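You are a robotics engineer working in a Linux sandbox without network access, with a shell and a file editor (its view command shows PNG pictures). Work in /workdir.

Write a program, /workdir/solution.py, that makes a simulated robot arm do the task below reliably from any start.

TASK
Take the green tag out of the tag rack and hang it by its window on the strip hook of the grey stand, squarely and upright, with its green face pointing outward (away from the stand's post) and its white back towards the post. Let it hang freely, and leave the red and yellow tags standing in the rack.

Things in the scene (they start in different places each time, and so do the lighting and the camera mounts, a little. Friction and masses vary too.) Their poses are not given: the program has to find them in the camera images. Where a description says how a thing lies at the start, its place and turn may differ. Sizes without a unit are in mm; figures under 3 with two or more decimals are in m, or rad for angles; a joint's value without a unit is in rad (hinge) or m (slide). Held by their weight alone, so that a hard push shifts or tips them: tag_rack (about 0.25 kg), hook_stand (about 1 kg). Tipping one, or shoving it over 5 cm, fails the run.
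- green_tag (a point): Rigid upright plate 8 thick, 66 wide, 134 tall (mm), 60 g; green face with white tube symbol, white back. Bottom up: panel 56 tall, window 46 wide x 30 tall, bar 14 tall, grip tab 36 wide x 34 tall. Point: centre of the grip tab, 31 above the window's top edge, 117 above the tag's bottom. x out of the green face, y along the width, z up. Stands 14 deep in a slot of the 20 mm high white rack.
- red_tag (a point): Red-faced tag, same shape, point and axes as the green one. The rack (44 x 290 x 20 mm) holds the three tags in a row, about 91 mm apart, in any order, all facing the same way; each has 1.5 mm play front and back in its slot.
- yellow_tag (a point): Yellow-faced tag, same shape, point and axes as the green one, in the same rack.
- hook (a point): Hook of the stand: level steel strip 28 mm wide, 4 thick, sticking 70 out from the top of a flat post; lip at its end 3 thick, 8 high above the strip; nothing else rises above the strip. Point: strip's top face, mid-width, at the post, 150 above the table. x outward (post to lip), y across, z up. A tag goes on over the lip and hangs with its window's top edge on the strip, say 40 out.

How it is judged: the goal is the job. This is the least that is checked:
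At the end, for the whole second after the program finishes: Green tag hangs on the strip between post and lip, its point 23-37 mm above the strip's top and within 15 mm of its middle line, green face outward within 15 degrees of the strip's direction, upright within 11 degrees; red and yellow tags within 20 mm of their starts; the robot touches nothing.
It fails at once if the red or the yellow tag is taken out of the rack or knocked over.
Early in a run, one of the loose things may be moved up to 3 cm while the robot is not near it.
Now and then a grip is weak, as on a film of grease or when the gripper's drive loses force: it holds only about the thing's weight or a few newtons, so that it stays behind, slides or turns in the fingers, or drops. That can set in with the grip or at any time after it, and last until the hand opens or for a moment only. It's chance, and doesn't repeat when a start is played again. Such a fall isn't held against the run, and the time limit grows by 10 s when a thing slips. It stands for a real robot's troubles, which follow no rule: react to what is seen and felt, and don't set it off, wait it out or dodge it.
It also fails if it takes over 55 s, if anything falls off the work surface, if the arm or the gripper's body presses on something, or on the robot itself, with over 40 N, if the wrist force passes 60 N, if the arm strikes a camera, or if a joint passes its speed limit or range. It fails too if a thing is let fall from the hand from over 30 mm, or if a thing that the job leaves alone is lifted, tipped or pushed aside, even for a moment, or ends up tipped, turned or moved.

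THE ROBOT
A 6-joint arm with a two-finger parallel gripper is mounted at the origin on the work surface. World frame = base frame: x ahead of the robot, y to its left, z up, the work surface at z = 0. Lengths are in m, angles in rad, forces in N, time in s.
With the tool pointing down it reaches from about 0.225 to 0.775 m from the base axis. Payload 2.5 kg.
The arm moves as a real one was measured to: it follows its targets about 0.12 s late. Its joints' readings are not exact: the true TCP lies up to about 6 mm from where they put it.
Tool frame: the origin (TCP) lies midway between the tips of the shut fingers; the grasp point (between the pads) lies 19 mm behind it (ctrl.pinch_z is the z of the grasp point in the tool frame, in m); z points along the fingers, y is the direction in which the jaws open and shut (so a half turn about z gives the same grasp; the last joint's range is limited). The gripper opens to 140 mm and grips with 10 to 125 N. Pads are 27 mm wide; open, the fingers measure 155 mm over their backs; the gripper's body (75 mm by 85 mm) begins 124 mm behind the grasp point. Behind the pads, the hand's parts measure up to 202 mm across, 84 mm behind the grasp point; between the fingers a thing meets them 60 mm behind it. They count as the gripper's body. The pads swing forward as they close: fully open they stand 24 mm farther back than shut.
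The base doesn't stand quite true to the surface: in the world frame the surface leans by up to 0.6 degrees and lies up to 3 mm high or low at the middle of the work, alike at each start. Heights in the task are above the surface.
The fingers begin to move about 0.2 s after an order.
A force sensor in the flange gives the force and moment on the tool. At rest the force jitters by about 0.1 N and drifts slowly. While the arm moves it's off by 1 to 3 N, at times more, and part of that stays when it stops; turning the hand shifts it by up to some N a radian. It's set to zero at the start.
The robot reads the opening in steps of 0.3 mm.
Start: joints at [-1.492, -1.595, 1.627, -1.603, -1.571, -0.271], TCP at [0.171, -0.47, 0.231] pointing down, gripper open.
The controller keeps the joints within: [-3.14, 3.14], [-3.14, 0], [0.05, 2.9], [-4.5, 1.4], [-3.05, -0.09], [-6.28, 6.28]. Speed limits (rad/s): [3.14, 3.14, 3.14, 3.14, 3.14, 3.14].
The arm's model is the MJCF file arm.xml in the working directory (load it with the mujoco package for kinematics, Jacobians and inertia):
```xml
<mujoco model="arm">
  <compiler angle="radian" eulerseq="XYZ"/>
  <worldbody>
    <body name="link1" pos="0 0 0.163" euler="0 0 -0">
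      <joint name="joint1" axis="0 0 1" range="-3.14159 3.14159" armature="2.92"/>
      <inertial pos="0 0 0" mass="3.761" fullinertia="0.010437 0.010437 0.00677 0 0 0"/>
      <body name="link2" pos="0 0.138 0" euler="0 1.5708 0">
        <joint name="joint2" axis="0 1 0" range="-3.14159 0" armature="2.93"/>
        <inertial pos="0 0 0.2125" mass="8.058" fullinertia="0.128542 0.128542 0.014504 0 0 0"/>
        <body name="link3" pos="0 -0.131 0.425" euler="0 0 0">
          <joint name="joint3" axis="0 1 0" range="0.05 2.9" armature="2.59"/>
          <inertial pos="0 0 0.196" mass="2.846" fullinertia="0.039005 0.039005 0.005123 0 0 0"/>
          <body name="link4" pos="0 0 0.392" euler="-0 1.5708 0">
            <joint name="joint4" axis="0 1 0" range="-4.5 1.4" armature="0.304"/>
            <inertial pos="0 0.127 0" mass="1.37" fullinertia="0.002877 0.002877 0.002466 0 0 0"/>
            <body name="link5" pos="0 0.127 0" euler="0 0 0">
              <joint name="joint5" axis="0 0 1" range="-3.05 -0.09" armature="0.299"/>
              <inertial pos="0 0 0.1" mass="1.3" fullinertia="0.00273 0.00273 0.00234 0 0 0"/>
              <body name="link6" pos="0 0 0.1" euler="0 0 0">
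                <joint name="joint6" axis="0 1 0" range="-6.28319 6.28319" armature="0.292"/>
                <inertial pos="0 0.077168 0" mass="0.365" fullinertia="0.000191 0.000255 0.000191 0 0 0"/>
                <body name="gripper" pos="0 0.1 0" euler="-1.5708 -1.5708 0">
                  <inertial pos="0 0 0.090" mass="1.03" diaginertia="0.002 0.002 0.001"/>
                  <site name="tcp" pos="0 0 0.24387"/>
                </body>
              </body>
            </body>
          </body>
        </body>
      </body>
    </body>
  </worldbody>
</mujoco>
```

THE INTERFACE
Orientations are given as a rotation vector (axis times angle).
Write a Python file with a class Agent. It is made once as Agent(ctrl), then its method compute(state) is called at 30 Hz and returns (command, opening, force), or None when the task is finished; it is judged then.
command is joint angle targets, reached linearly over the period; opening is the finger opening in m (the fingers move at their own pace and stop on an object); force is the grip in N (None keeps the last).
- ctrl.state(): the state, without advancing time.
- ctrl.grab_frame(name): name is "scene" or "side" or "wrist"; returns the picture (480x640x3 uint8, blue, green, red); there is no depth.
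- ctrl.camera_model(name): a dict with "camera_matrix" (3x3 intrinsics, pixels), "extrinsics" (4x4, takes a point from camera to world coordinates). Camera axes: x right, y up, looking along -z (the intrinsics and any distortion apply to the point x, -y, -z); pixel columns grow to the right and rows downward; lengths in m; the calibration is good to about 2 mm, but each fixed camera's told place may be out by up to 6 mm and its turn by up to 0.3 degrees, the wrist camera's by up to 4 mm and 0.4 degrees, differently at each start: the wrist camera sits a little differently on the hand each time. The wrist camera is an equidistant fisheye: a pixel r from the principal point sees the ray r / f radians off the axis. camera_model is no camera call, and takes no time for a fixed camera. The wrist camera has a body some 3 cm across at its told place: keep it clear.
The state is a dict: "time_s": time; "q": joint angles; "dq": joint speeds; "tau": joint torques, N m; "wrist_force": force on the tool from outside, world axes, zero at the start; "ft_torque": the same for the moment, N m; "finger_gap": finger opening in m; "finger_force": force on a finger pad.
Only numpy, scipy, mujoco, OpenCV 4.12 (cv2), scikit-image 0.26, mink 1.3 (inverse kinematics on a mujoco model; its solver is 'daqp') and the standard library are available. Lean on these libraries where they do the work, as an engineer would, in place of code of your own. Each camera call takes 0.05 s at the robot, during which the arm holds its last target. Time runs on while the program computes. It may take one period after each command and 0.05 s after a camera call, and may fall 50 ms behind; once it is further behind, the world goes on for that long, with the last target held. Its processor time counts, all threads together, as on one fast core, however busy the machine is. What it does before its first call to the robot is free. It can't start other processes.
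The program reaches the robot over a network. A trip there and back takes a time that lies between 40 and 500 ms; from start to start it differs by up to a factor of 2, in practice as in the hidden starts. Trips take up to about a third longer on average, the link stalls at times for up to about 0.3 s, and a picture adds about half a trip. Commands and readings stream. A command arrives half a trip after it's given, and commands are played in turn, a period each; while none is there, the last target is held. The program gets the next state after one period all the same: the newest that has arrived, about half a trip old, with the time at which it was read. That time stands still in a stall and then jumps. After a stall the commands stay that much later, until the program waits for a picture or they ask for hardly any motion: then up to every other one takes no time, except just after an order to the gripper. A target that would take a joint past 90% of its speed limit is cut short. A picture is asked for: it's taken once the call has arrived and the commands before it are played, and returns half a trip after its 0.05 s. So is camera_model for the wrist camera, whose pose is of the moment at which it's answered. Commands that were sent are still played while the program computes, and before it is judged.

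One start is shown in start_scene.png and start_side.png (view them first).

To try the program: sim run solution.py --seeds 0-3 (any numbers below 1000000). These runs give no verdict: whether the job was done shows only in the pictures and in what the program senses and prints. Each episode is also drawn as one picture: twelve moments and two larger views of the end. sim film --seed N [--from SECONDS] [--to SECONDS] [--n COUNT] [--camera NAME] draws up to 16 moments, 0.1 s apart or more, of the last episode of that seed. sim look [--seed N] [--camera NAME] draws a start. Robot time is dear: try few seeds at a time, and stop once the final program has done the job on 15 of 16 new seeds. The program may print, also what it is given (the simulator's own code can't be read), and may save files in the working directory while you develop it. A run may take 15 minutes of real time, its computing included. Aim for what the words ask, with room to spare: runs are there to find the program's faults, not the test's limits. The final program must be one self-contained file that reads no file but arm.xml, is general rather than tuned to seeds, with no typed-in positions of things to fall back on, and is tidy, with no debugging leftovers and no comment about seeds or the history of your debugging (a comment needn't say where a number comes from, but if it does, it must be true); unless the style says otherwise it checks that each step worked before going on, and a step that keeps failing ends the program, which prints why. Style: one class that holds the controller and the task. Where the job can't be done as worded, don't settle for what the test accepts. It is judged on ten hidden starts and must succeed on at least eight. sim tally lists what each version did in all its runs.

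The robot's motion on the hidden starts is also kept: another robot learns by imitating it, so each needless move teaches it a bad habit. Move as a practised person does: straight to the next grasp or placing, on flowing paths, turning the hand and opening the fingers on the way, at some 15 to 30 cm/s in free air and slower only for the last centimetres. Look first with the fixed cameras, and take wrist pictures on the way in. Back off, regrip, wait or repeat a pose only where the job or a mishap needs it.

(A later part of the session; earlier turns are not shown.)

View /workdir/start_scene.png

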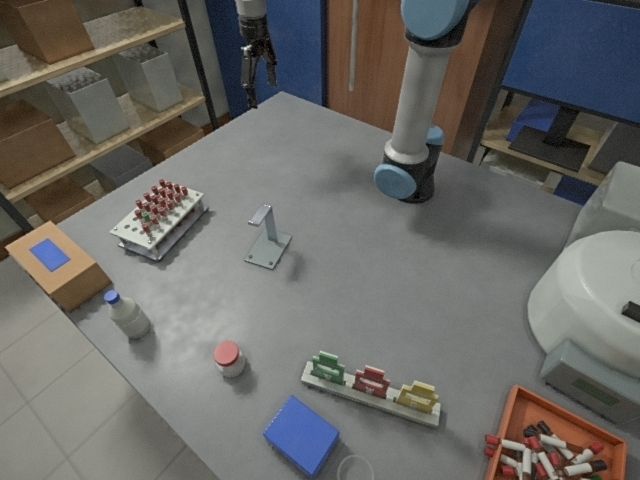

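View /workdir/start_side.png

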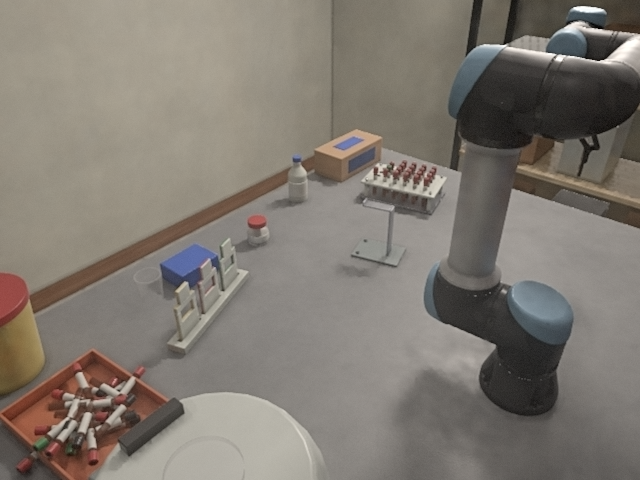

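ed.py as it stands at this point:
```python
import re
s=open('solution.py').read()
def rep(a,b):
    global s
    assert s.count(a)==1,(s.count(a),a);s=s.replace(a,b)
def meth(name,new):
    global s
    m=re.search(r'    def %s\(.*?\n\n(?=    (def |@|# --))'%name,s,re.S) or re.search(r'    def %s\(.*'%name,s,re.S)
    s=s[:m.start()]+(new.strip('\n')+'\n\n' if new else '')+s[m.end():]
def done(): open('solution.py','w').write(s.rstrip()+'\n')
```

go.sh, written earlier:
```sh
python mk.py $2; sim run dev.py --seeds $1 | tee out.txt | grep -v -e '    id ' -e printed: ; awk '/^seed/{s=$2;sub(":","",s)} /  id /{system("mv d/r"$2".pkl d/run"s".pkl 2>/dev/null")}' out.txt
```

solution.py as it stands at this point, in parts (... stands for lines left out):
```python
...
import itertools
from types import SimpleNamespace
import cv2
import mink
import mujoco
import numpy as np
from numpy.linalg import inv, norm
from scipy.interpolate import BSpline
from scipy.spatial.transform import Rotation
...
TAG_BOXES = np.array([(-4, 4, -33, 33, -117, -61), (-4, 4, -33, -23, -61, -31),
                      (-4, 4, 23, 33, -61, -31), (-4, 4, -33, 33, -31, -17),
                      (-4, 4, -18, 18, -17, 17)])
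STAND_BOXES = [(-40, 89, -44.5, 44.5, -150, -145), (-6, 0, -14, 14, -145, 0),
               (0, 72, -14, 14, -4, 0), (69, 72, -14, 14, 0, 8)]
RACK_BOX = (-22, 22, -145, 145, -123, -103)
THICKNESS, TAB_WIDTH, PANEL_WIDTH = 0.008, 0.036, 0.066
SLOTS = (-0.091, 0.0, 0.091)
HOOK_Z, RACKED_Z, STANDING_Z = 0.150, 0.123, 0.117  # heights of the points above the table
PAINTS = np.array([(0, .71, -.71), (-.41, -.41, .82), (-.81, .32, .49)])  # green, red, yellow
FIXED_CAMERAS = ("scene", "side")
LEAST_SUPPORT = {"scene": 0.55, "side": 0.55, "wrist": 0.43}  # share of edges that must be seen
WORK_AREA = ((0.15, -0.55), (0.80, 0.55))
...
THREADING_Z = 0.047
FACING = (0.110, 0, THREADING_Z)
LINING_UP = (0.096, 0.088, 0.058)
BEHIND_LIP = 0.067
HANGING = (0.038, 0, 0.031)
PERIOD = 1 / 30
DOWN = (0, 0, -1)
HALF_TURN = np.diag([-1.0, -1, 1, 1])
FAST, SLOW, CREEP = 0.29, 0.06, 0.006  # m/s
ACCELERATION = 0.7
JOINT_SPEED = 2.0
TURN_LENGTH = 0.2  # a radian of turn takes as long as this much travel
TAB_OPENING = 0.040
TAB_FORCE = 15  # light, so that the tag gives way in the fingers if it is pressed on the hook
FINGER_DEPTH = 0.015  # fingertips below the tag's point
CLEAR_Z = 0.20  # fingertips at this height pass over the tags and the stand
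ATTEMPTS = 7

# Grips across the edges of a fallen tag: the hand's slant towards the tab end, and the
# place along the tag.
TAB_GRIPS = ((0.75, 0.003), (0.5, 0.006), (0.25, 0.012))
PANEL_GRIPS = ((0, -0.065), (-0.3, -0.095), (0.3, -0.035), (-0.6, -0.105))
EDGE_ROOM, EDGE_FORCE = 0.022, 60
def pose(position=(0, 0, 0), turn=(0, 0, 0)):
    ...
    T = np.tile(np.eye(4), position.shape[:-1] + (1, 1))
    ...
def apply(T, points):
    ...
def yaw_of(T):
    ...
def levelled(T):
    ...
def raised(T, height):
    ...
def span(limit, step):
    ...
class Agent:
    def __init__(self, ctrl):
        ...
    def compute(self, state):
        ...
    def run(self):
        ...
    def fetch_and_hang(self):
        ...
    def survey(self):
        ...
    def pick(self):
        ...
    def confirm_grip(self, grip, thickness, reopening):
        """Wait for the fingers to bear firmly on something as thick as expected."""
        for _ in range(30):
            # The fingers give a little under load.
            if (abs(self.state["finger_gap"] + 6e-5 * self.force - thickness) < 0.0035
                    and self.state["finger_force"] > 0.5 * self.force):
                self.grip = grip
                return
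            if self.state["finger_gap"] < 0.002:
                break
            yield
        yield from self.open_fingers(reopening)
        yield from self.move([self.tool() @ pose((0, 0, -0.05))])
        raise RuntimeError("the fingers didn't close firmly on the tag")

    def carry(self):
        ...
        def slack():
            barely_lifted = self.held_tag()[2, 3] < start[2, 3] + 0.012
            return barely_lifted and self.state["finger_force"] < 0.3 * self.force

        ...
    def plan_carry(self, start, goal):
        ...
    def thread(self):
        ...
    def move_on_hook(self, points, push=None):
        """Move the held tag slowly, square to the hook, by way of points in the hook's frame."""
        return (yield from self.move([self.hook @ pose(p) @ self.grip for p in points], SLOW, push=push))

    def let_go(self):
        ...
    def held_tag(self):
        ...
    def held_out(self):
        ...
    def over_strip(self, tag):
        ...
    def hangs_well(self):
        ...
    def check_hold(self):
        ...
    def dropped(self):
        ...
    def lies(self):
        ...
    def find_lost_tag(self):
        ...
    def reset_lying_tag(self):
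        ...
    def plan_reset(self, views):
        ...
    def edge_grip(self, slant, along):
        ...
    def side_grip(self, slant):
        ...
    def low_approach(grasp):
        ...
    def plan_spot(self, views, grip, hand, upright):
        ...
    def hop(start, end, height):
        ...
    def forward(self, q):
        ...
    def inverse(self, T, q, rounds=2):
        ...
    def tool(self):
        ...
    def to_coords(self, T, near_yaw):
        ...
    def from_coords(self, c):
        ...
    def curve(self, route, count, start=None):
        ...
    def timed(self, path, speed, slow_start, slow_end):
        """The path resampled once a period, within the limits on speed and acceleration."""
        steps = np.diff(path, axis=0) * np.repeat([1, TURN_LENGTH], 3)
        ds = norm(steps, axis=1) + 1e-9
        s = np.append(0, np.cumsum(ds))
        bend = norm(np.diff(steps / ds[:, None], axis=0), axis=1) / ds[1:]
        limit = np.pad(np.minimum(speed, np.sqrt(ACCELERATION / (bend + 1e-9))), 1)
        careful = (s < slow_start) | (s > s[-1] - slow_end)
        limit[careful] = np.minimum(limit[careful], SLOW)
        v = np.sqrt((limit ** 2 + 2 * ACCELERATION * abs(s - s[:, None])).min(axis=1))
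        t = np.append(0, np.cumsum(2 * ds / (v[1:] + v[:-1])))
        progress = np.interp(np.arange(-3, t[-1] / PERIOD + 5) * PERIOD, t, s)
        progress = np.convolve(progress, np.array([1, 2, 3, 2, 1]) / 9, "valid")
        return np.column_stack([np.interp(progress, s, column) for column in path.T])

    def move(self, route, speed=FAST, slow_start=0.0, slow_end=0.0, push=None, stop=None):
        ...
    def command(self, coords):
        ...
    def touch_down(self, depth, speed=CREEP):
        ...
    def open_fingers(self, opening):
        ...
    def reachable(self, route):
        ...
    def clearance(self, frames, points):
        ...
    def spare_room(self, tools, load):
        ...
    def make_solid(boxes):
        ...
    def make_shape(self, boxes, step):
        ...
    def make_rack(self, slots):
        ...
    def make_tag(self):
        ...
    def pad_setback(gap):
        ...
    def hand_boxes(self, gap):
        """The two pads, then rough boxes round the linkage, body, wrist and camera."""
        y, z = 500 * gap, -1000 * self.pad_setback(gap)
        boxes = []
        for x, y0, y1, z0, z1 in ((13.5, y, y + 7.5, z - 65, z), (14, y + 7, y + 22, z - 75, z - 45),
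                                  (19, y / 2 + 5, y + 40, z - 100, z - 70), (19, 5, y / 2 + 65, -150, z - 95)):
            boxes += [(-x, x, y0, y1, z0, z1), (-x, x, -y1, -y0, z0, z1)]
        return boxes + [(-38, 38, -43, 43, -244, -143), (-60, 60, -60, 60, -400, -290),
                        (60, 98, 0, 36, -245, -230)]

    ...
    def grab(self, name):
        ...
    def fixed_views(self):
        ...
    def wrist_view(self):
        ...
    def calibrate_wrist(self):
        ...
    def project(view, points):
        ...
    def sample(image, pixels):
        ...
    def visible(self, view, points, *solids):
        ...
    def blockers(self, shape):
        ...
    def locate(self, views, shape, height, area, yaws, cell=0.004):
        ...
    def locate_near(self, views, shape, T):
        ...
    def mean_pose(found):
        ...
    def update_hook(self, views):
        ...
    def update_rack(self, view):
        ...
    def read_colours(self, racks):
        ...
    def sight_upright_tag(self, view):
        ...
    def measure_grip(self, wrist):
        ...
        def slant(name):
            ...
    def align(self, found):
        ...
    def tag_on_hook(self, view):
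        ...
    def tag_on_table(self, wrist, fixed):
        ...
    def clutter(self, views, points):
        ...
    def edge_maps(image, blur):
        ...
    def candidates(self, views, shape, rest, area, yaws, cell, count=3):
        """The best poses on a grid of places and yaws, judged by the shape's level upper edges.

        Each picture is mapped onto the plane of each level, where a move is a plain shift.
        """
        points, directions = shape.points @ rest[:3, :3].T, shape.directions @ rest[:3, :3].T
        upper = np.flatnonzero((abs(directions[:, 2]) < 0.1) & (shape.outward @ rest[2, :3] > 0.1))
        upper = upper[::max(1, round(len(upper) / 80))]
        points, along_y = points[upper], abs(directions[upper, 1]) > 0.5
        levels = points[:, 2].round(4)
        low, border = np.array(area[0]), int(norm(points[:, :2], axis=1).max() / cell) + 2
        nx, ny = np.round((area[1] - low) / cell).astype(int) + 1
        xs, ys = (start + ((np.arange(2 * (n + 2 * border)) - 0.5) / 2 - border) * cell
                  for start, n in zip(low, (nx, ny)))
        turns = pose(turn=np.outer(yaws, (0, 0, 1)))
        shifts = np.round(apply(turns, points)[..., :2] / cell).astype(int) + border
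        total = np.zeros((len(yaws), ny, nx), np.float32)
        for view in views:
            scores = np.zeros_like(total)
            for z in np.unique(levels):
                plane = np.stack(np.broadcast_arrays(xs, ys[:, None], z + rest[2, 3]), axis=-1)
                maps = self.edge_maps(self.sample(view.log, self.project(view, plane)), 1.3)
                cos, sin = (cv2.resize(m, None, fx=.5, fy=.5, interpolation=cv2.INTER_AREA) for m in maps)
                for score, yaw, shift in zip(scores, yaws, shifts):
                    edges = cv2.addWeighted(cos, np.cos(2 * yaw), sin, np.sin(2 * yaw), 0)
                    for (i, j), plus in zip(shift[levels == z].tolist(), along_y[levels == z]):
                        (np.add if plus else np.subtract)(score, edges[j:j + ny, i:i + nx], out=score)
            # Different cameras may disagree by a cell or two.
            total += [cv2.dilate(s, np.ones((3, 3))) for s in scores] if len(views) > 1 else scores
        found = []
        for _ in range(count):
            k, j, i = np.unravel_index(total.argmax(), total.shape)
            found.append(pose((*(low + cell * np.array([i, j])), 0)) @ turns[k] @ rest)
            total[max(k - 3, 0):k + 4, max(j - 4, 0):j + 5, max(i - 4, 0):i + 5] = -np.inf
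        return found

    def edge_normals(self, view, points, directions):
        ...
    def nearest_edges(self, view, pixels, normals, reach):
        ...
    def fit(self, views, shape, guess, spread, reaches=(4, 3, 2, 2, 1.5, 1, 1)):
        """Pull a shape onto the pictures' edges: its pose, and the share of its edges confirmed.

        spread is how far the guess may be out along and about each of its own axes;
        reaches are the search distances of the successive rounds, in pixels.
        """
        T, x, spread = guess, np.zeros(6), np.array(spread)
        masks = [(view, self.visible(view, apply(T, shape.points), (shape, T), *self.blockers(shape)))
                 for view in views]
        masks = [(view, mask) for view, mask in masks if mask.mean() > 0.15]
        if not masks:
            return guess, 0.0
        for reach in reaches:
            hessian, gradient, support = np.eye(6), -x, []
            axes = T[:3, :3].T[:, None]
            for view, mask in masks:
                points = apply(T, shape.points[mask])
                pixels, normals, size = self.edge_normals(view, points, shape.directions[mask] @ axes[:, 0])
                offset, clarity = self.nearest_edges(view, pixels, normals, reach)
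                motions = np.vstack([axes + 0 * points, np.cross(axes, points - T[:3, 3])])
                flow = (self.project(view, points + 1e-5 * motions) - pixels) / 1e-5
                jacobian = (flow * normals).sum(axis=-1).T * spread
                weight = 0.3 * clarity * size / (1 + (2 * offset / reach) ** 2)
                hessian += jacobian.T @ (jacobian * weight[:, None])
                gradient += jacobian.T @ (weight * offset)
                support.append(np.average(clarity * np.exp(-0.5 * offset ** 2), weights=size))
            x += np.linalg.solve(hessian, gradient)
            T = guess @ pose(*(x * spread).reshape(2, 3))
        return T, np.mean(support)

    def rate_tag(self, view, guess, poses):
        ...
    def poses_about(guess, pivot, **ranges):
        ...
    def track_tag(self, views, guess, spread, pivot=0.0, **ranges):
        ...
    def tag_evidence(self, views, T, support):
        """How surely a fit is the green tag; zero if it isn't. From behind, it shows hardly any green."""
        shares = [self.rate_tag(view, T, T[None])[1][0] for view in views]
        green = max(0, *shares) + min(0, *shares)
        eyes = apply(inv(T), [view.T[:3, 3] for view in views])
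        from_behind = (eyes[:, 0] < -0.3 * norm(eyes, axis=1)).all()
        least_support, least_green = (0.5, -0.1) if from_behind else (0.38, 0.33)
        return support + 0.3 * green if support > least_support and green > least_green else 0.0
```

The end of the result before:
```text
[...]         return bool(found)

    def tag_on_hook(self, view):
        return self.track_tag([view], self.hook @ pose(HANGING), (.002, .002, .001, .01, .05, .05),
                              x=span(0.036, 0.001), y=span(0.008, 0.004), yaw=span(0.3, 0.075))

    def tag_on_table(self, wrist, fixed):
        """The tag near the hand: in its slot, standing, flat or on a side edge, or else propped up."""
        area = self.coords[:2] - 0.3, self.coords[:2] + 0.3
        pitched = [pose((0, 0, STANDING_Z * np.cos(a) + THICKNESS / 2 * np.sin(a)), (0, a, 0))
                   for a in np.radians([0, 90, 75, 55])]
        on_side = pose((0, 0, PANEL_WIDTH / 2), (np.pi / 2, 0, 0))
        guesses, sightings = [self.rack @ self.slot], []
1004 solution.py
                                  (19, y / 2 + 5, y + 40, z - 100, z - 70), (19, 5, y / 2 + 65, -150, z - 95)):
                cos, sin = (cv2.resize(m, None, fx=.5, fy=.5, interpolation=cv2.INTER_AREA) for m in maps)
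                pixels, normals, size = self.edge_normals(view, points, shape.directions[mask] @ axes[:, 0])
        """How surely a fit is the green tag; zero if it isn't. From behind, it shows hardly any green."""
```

```bash
cd /workdir; python - <<'E'
from ed import *
rep("TAB_FORCE = 15 ","TAB_FORCE = 11 ")
rep("< 0.3 * self.force","< 0.45 * self.force")
rep("> 0.5 * self.force","> 0.6 * self.force")
rep("np.minimum(limit[careful], SLOW)","np.minimum(limit[careful], min(SLOW, speed / 2))")
rep('''        return (yield from self.move([self.hook @ pose(p) @ self.grip for p in points], SLOW, push=push))
''','''        route = [self.hook @ pose(p) @ self.grip for p in points]
        return (yield from self.move(route, SLOW, slow_end=0.018, push=push))
''')
rep('''            # The fingers give a little under load.
''','')
rep("6e-5 * self.force","FINGER_GIVE * self.force")
rep("FINGER_DEPTH = 0.015","FINGER_GIVE = 6e-5  # the gap reads this much less for each newton of grip\nFINGER_DEPTH = 0.015")
rep('''        for x, y0, y1, z0, z1 in ((13.5, y, y + 7.5, z - 65, z), (14, y + 7, y + 22, z - 75, z - 45),
                                  (19, y / 2 + 5, y + 40, z - 100, z - 70), (19, 5, y / 2 + 65, -150, z - 95)):
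''','''        for x, y0, y1, z0, z1 in ((13.5, y, y + 7.5, z - 65, z),
                                  (14, y + 7, y + 22, z - 75, z - 45),
                                  (19, y / 2 + 5, y + 40, z - 100, z - 70),
                                  (19, 5, y / 2 + 65, -150, z - 95)):
''')
rep('''(cv2.resize(m, None, fx=.5, fy=.5, interpolation=cv2.INTER_AREA) for m in maps)''','''(cv2.resize(m, None, fx=.5, fy=.5, interpolation=cv2.INTER_AREA)
                            for m in maps)''')
rep('''                points = apply(T, shape.points[mask])
                pixels, normals, size = self.edge_normals(view, points, shape.directions[mask] @ axes[:, 0])
''','''                points, directions = apply(T, shape.points[mask]), shape.directions[mask] @ T[:3, :3].T
                pixels, normals, size = self.edge_normals(view, points, directions)
''')
rep("How surely a fit is the green tag; zero if it isn't. From behind, it shows hardly any green.","How surely a fit is the green tag, or zero. From behind, it shows hardly any green.")
done()
E
bash go.sh 28 h_drop2.py | grep -v -e calibrate -e near | sed 's/(forces smoothed.*limit)//'
```

```text
seed 28: ran (15.64 s, 1.21 s of it while the program computed)
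  peaks : {'wrist_N': 24.12, 'joint_speed': 0.33}
     tag 5.1 sight_upright_tag 1 [ 0.   0.4 -0.   0.   1.1  0.1] sup 0.70 green 0.77 cpu 0.03 True
     tag 10.7 measure_grip 2 [ 0.1  0.8 -2.6 -0.  -0.  -0. ] sup 0.75 green 0.84 cpu 0.13 True
     INJECT ('move_on_hook', 30)
     contact move_on_hook 12.4167 [ 549.3 -178.9  184.1]
     tag 14.2 tag_on_hook 1 [ 6.7  0.1 -0.   0.  -0.4 -0.4] sup 0.66 green 0.80 cpu 0.11 True
    Done: the green tag hangs on the hook.
seed 28 drawn, picture: /workdir/pics/film_76_28.png
1 run
```

```bash
cd /workdir; sim run solution.py --seeds 100-115 | tee final.txt | grep -v printed: | sed 's/(forces smoothed.*limit)//'
python - <<'E'
import re,cv2,numpy as np
P=re.findall(r'seed (\d+) drawn, picture: (\S+)',open('final.txt').read());T=[]
for s,p in P:
    i=cv2.imread(p)[675:];t=np.hstack([cv2.resize(i[130:310,210:390],(360,360),interpolation=cv2.INTER_CUBIC),cv2.resize(i[110:410,720:1060],(408,360))]);cv2.putText(t,s,(5,25),0,.8,(0,255,255),2);T.append(t)
T+=[0*T[0]]*(16-len(T))
for n in (0,1): cv2.imwrite(f'e{n}.png',np.vstack([np.hstack(T[k:k+2]) for k in range(8*n,8*n+8,2)]))
E
```

View /workdir/e0.png

View /workdir/e1.png

```text
seed 100: ran (16.44 s, 1.18 s of it while the program computed)
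  peaks : {'wrist_N': 17.68, 'joint_speed': 0.33}
    Done: the green tag hangs on the hook.
seed 101: ran (17.35 s, 1.13 s of it while the program computed)
  peaks : {'wrist_N': 15.32, 'joint_speed': 0.25}
    Done: the green tag hangs on the hook.
seed 102: ran (16.28 s, 1.27 s of it while the program computed)
  peaks : {'wrist_N': 16.31, 'joint_speed': 0.3}
    Done: the green tag hangs on the hook.
seed 103: ran (15.92 s, 1.22 s of it while the program computed)
  peaks : {'wrist_N': 10.05, 'joint_speed': 0.22}
    Done: the green tag hangs on the hook.
seed 104: ran (17.17 s, 1.14 s of it while the program computed)
  peaks : {'wrist_N': 16.06, 'joint_speed': 0.32}
    Done: the green tag hangs on the hook.
seed 105: ran (16.56 s, 1.12 s of it while the program computed)
  peaks : {'wrist_N': 24.77, 'joint_speed': 0.27}
    Done: the green tag hangs on the hook.
seed 106: ran (16.08 s, 1.07 s of it while the program computed)
  peaks : {'wrist_N': 11.09, 'joint_speed': 0.27}
    Done: the green tag hangs on the hook.
seed 107: ran (15.2 s, 1.12 s of it while the program computed)
  peaks : {'wrist_N': 16.16, 'joint_speed': 0.23}
    Done: the green tag hangs on the hook.
seed 108: ran (15.29 s, 1.04 s of it while the program computed)
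  peaks : {'wrist_N': 13.41, 'joint_speed': 0.29}
    Done: the green tag hangs on the hook.
seed 109: ran (16.42 s, 1.09 s of it while the program computed)
  peaks : {'wrist_N': 21.78, 'joint_speed': 0.36}
    Done: the green tag hangs on the hook.
seed 110: ran (16.96 s, 1.09 s of it while the program computed)
  peaks : {'wrist_N': 17.44, 'joint_speed': 0.24}
    Done: the green tag hangs on the hook.
seed 111: ran (17.62 s, 1.17 s of it while the program computed)
  peaks : {'wrist_N': 24.64, 'joint_speed': 0.39}
    Done: the green tag hangs on the hook.
seed 112: ran (15.58 s, 1.11 s of it while the program computed)
  peaks : {'wrist_N': 9.47, 'joint_speed': 0.37}
    Done: the green tag hangs on the hook.
seed 113: ran (17.31 s, 1.15 s of it while the program computed)
  peaks : {'wrist_N': 2.47, 'joint_speed': 0.28}
    Done: the green tag hangs on the hook.
seed 114: ran (17.22 s, 1.11 s of it while the program computed)
  peaks : {'wrist_N': 15.06, 'joint_speed': 0.39}
    At 8.3 s: the grip went slack on lifting and was taken anew.
    Done: the green tag hangs on the hook.
seed 115: ran (17.23 s, 1.1 s of it while the program computed)
  peaks : {'wrist_N': 14.01, 'joint_speed': 0.33}
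    Done: the green tag hangs on the hook.
seed 100 drawn, picture: /workdir/pics/film_92_100.png
seed 101 drawn, picture: /workdir/pics/film_92_101.png
seed 102 drawn, picture: /workdir/pics/film_92_102.png
seed 103 drawn, picture: /workdir/pics/film_92_103.png
seed 104 drawn, picture: /workdir/pics/film_92_104.png
seed 105 drawn, picture: /workdir/pics/film_92_105.png
seed 106 drawn, picture: /workdir/pics/film_92_106.png
seed 107 drawn, picture: /workdir/pics/film_92_107.png
seed 108 drawn, picture: /workdir/pics/film_92_108.png
seed 109 drawn, picture: /workdir/pics/film_92_109.png
seed 110 drawn, picture: /workdir/pics/film_92_110.png
seed 111 drawn, picture: /workdir/pics/film_92_111.png
seed 112 drawn, picture: /workdir/pics/film_92_112.png
seed 113 drawn, picture: /workdir/pics/film_92_113.png
seed 114 drawn, picture: /workdir/pics/film_92_114.png
seed 115 drawn, picture: /workdir/pics/film_92_115.png
16 run
```

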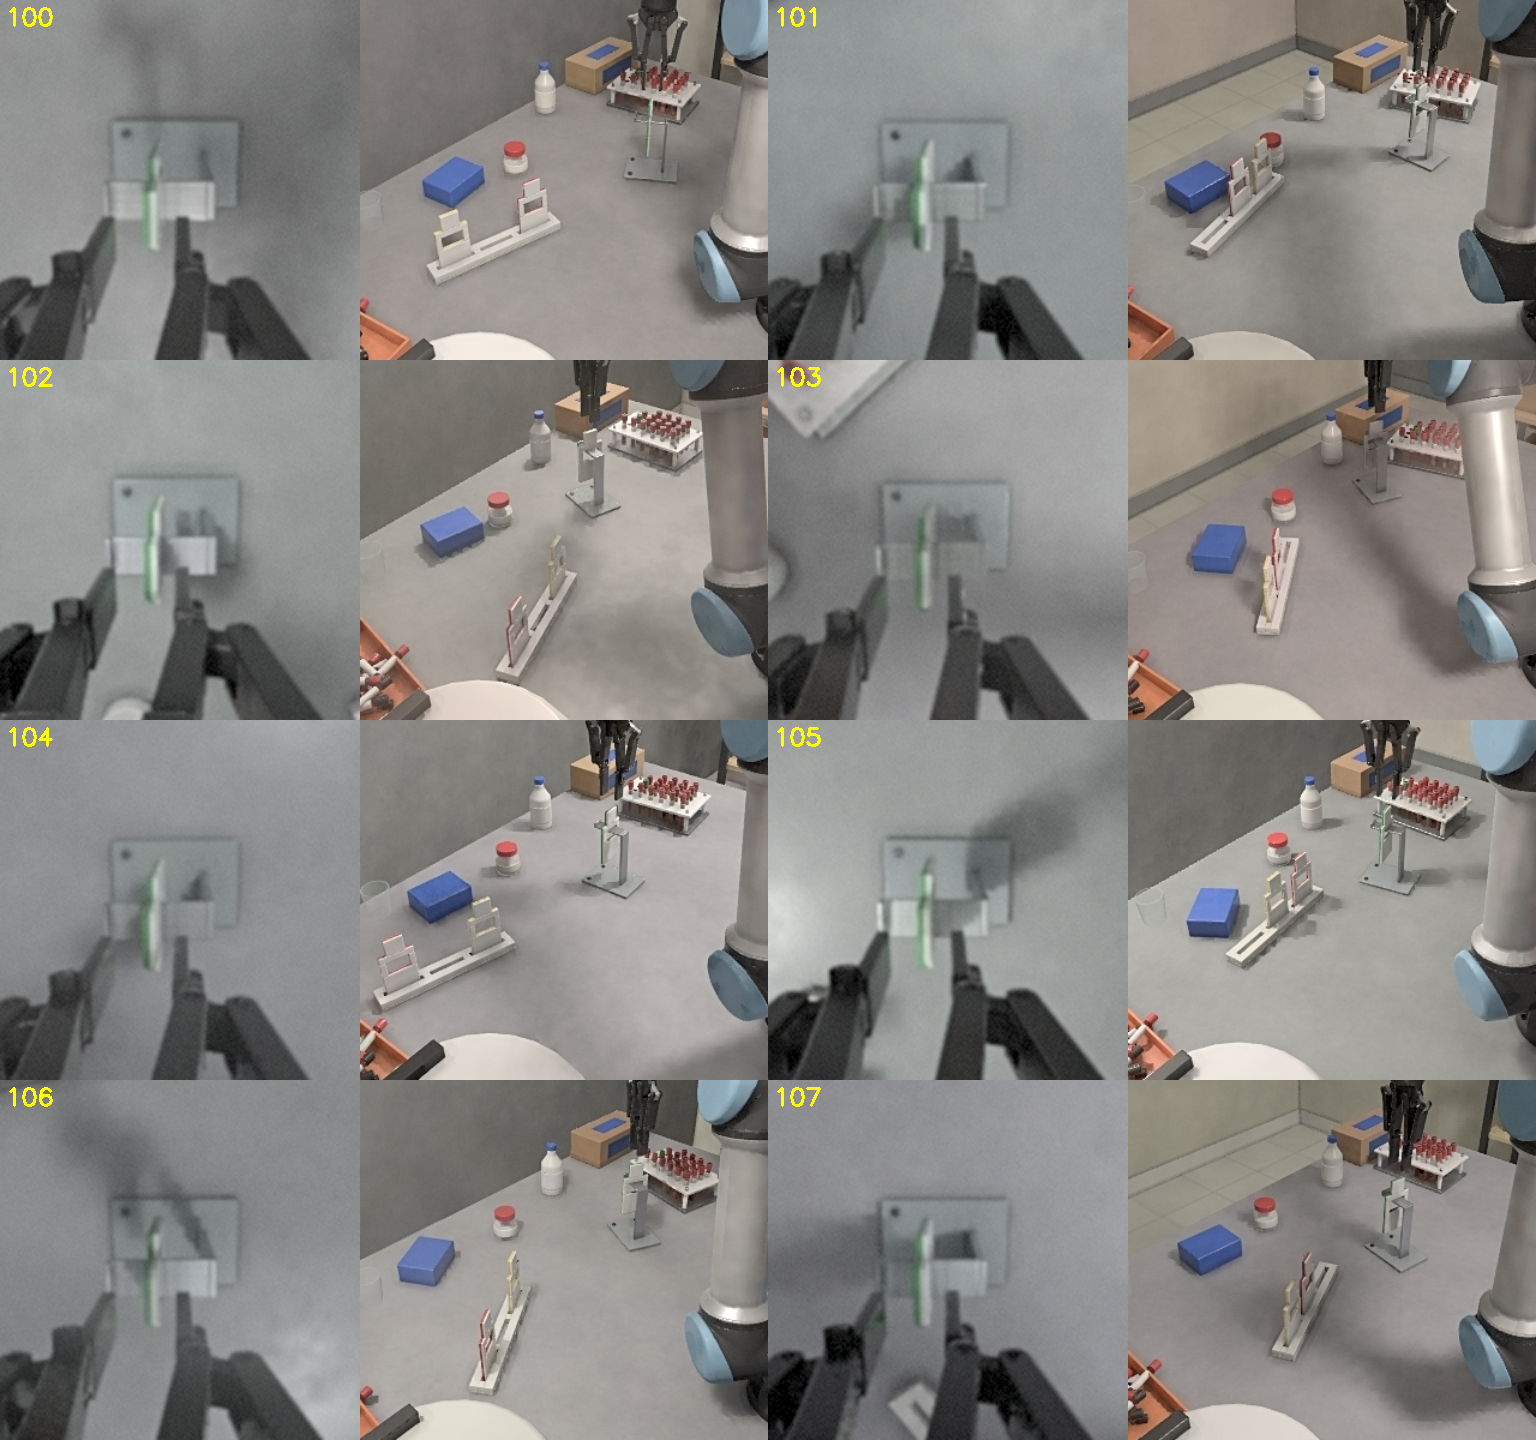

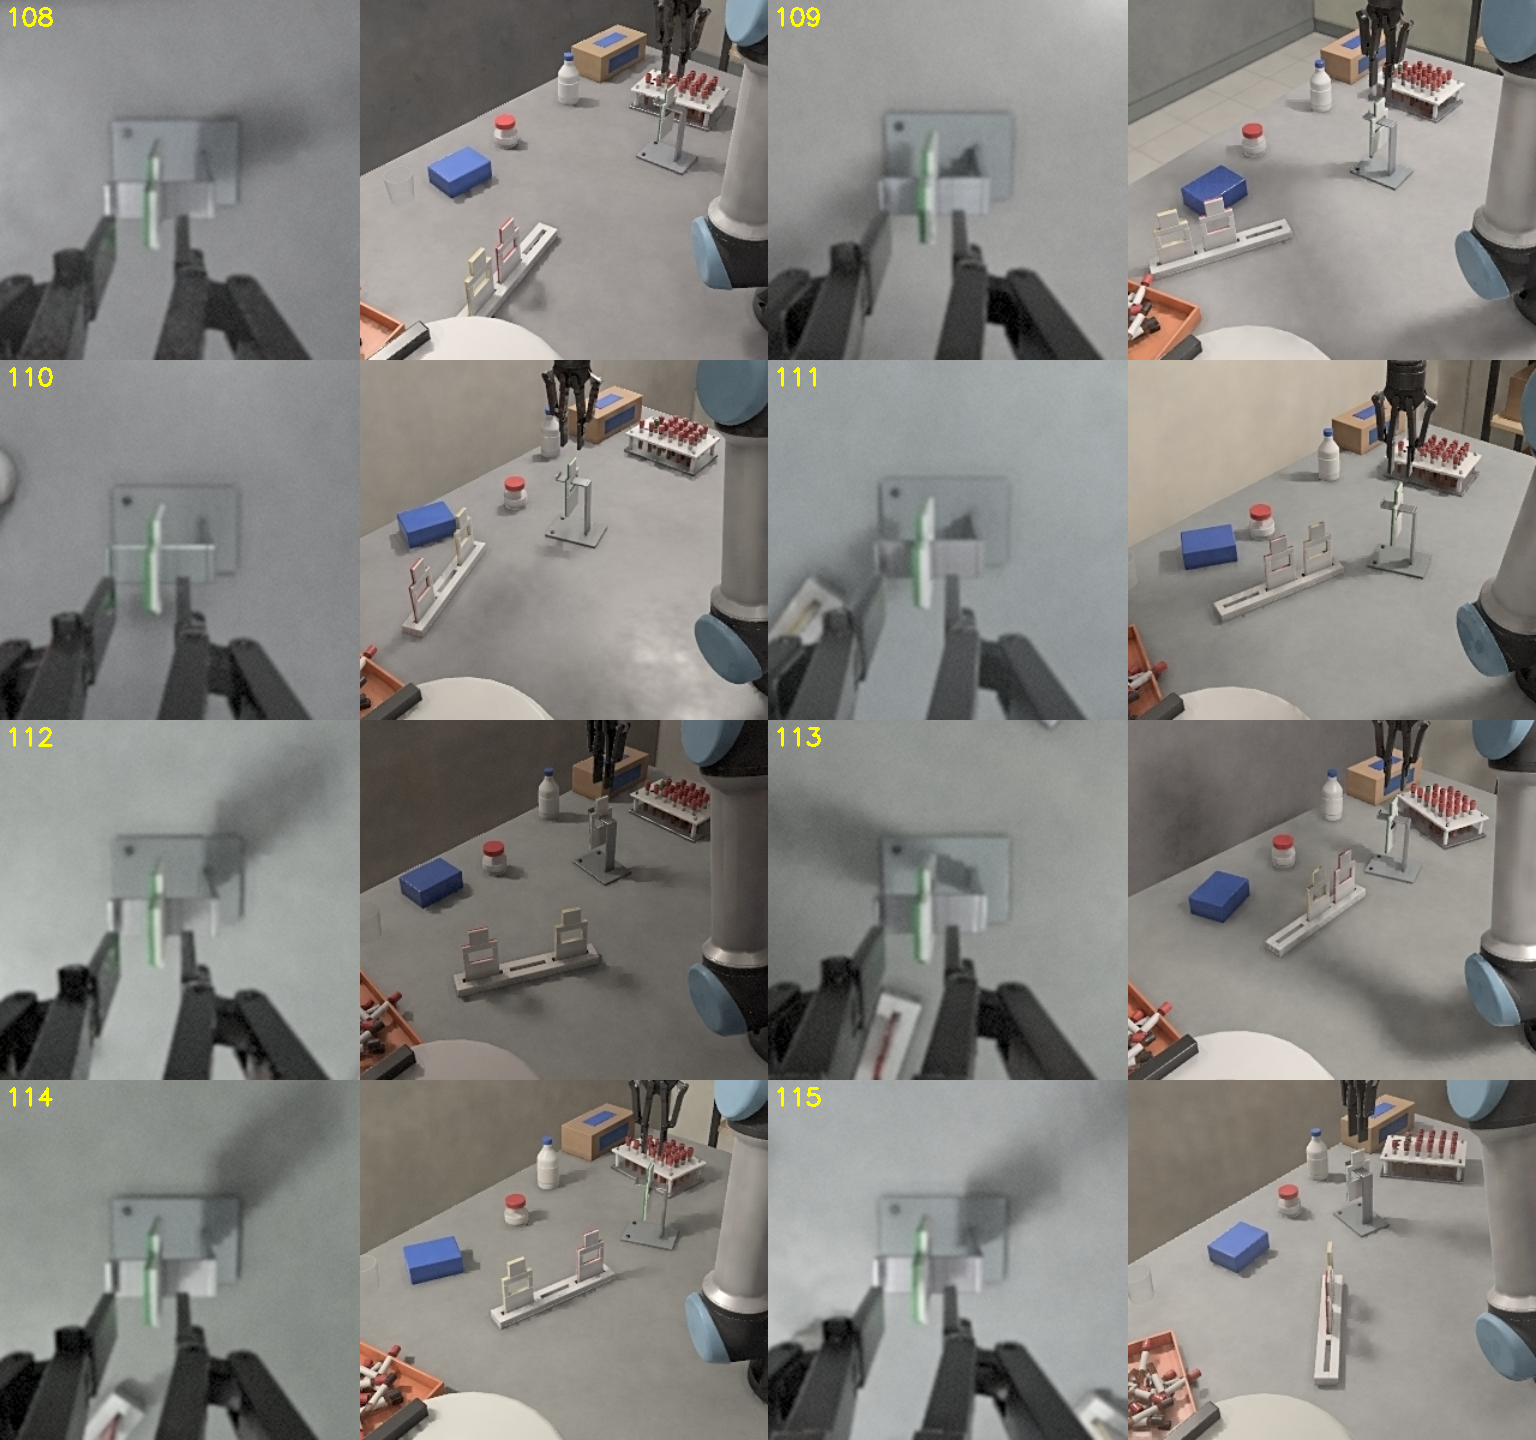

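```bash
cd /workdir; sim tally | cut -c1-220 | tail -30; grep -n -i -E 'seed|pickle|debug|open\(' solution.py
```

```text
versions 1-3: 27 runs
version 4, dev.py: 4 runs, on seeds 0-3; peak wrist force 2 N, highest fall 0 mm, largest shift of a thing to be left alone 0 mm
version 5, dev.py: 2 runs, on seeds 0-1; peak wrist force 2 N, highest fall 2 mm, largest shift of a thing to be left alone 0 mm
version 6, dev.py: 6 runs, on seeds 0-5; peak wrist force 14 N, highest fall 0 mm, largest shift of a thing to be left alone 0 mm
version 7, dev.py: 4 runs, on seeds 6-9; peak wrist force 3 N, highest fall 61 mm, largest shift of a thing to be left alone 0 mm
version 8, dev.py: 3 runs, on seeds 7-9; peak wrist force 26 N, highest fall 60 mm, largest shift of a thing to be left alone 0 mm
version 9, dev.py: 3 runs, on seeds 7-9; peak wrist force 21 N, highest fall 61 mm, largest shift of a thing to be left alone 0 mm
version 10, dev.py: 16 runs, on seeds 10-25; peak wrist force 19 N, highest fall 0 mm, largest shift of a thing to be left alone 0 mm
version 11, dev.py: 6 runs, on seeds 26-31; peak wrist force 61 N, highest fall 70 mm, largest shift of a thing to be left alone 0 mm
version 12, dev.py: 3 runs, on seeds 26,28,31; peak wrist force 22 N, highest fall 64 mm, largest shift of a thing to be left alone 0 mm
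version 13, dev.py: 1 runs, on seeds 28; peak wrist force 52 N, highest fall 7 mm, largest shift of a thing to be left alone 0 mm
version 14, dev.py: 1 runs, on seeds 28; peak wrist force 24 N, highest fall 5 mm, largest shift of a thing to be left alone 0 mm
version 15, solution.py as it stands: 16 runs, on seeds 100-115; peak wrist force 25 N, highest fall 0 mm, largest shift of a thing to be left alone 0 mm
```

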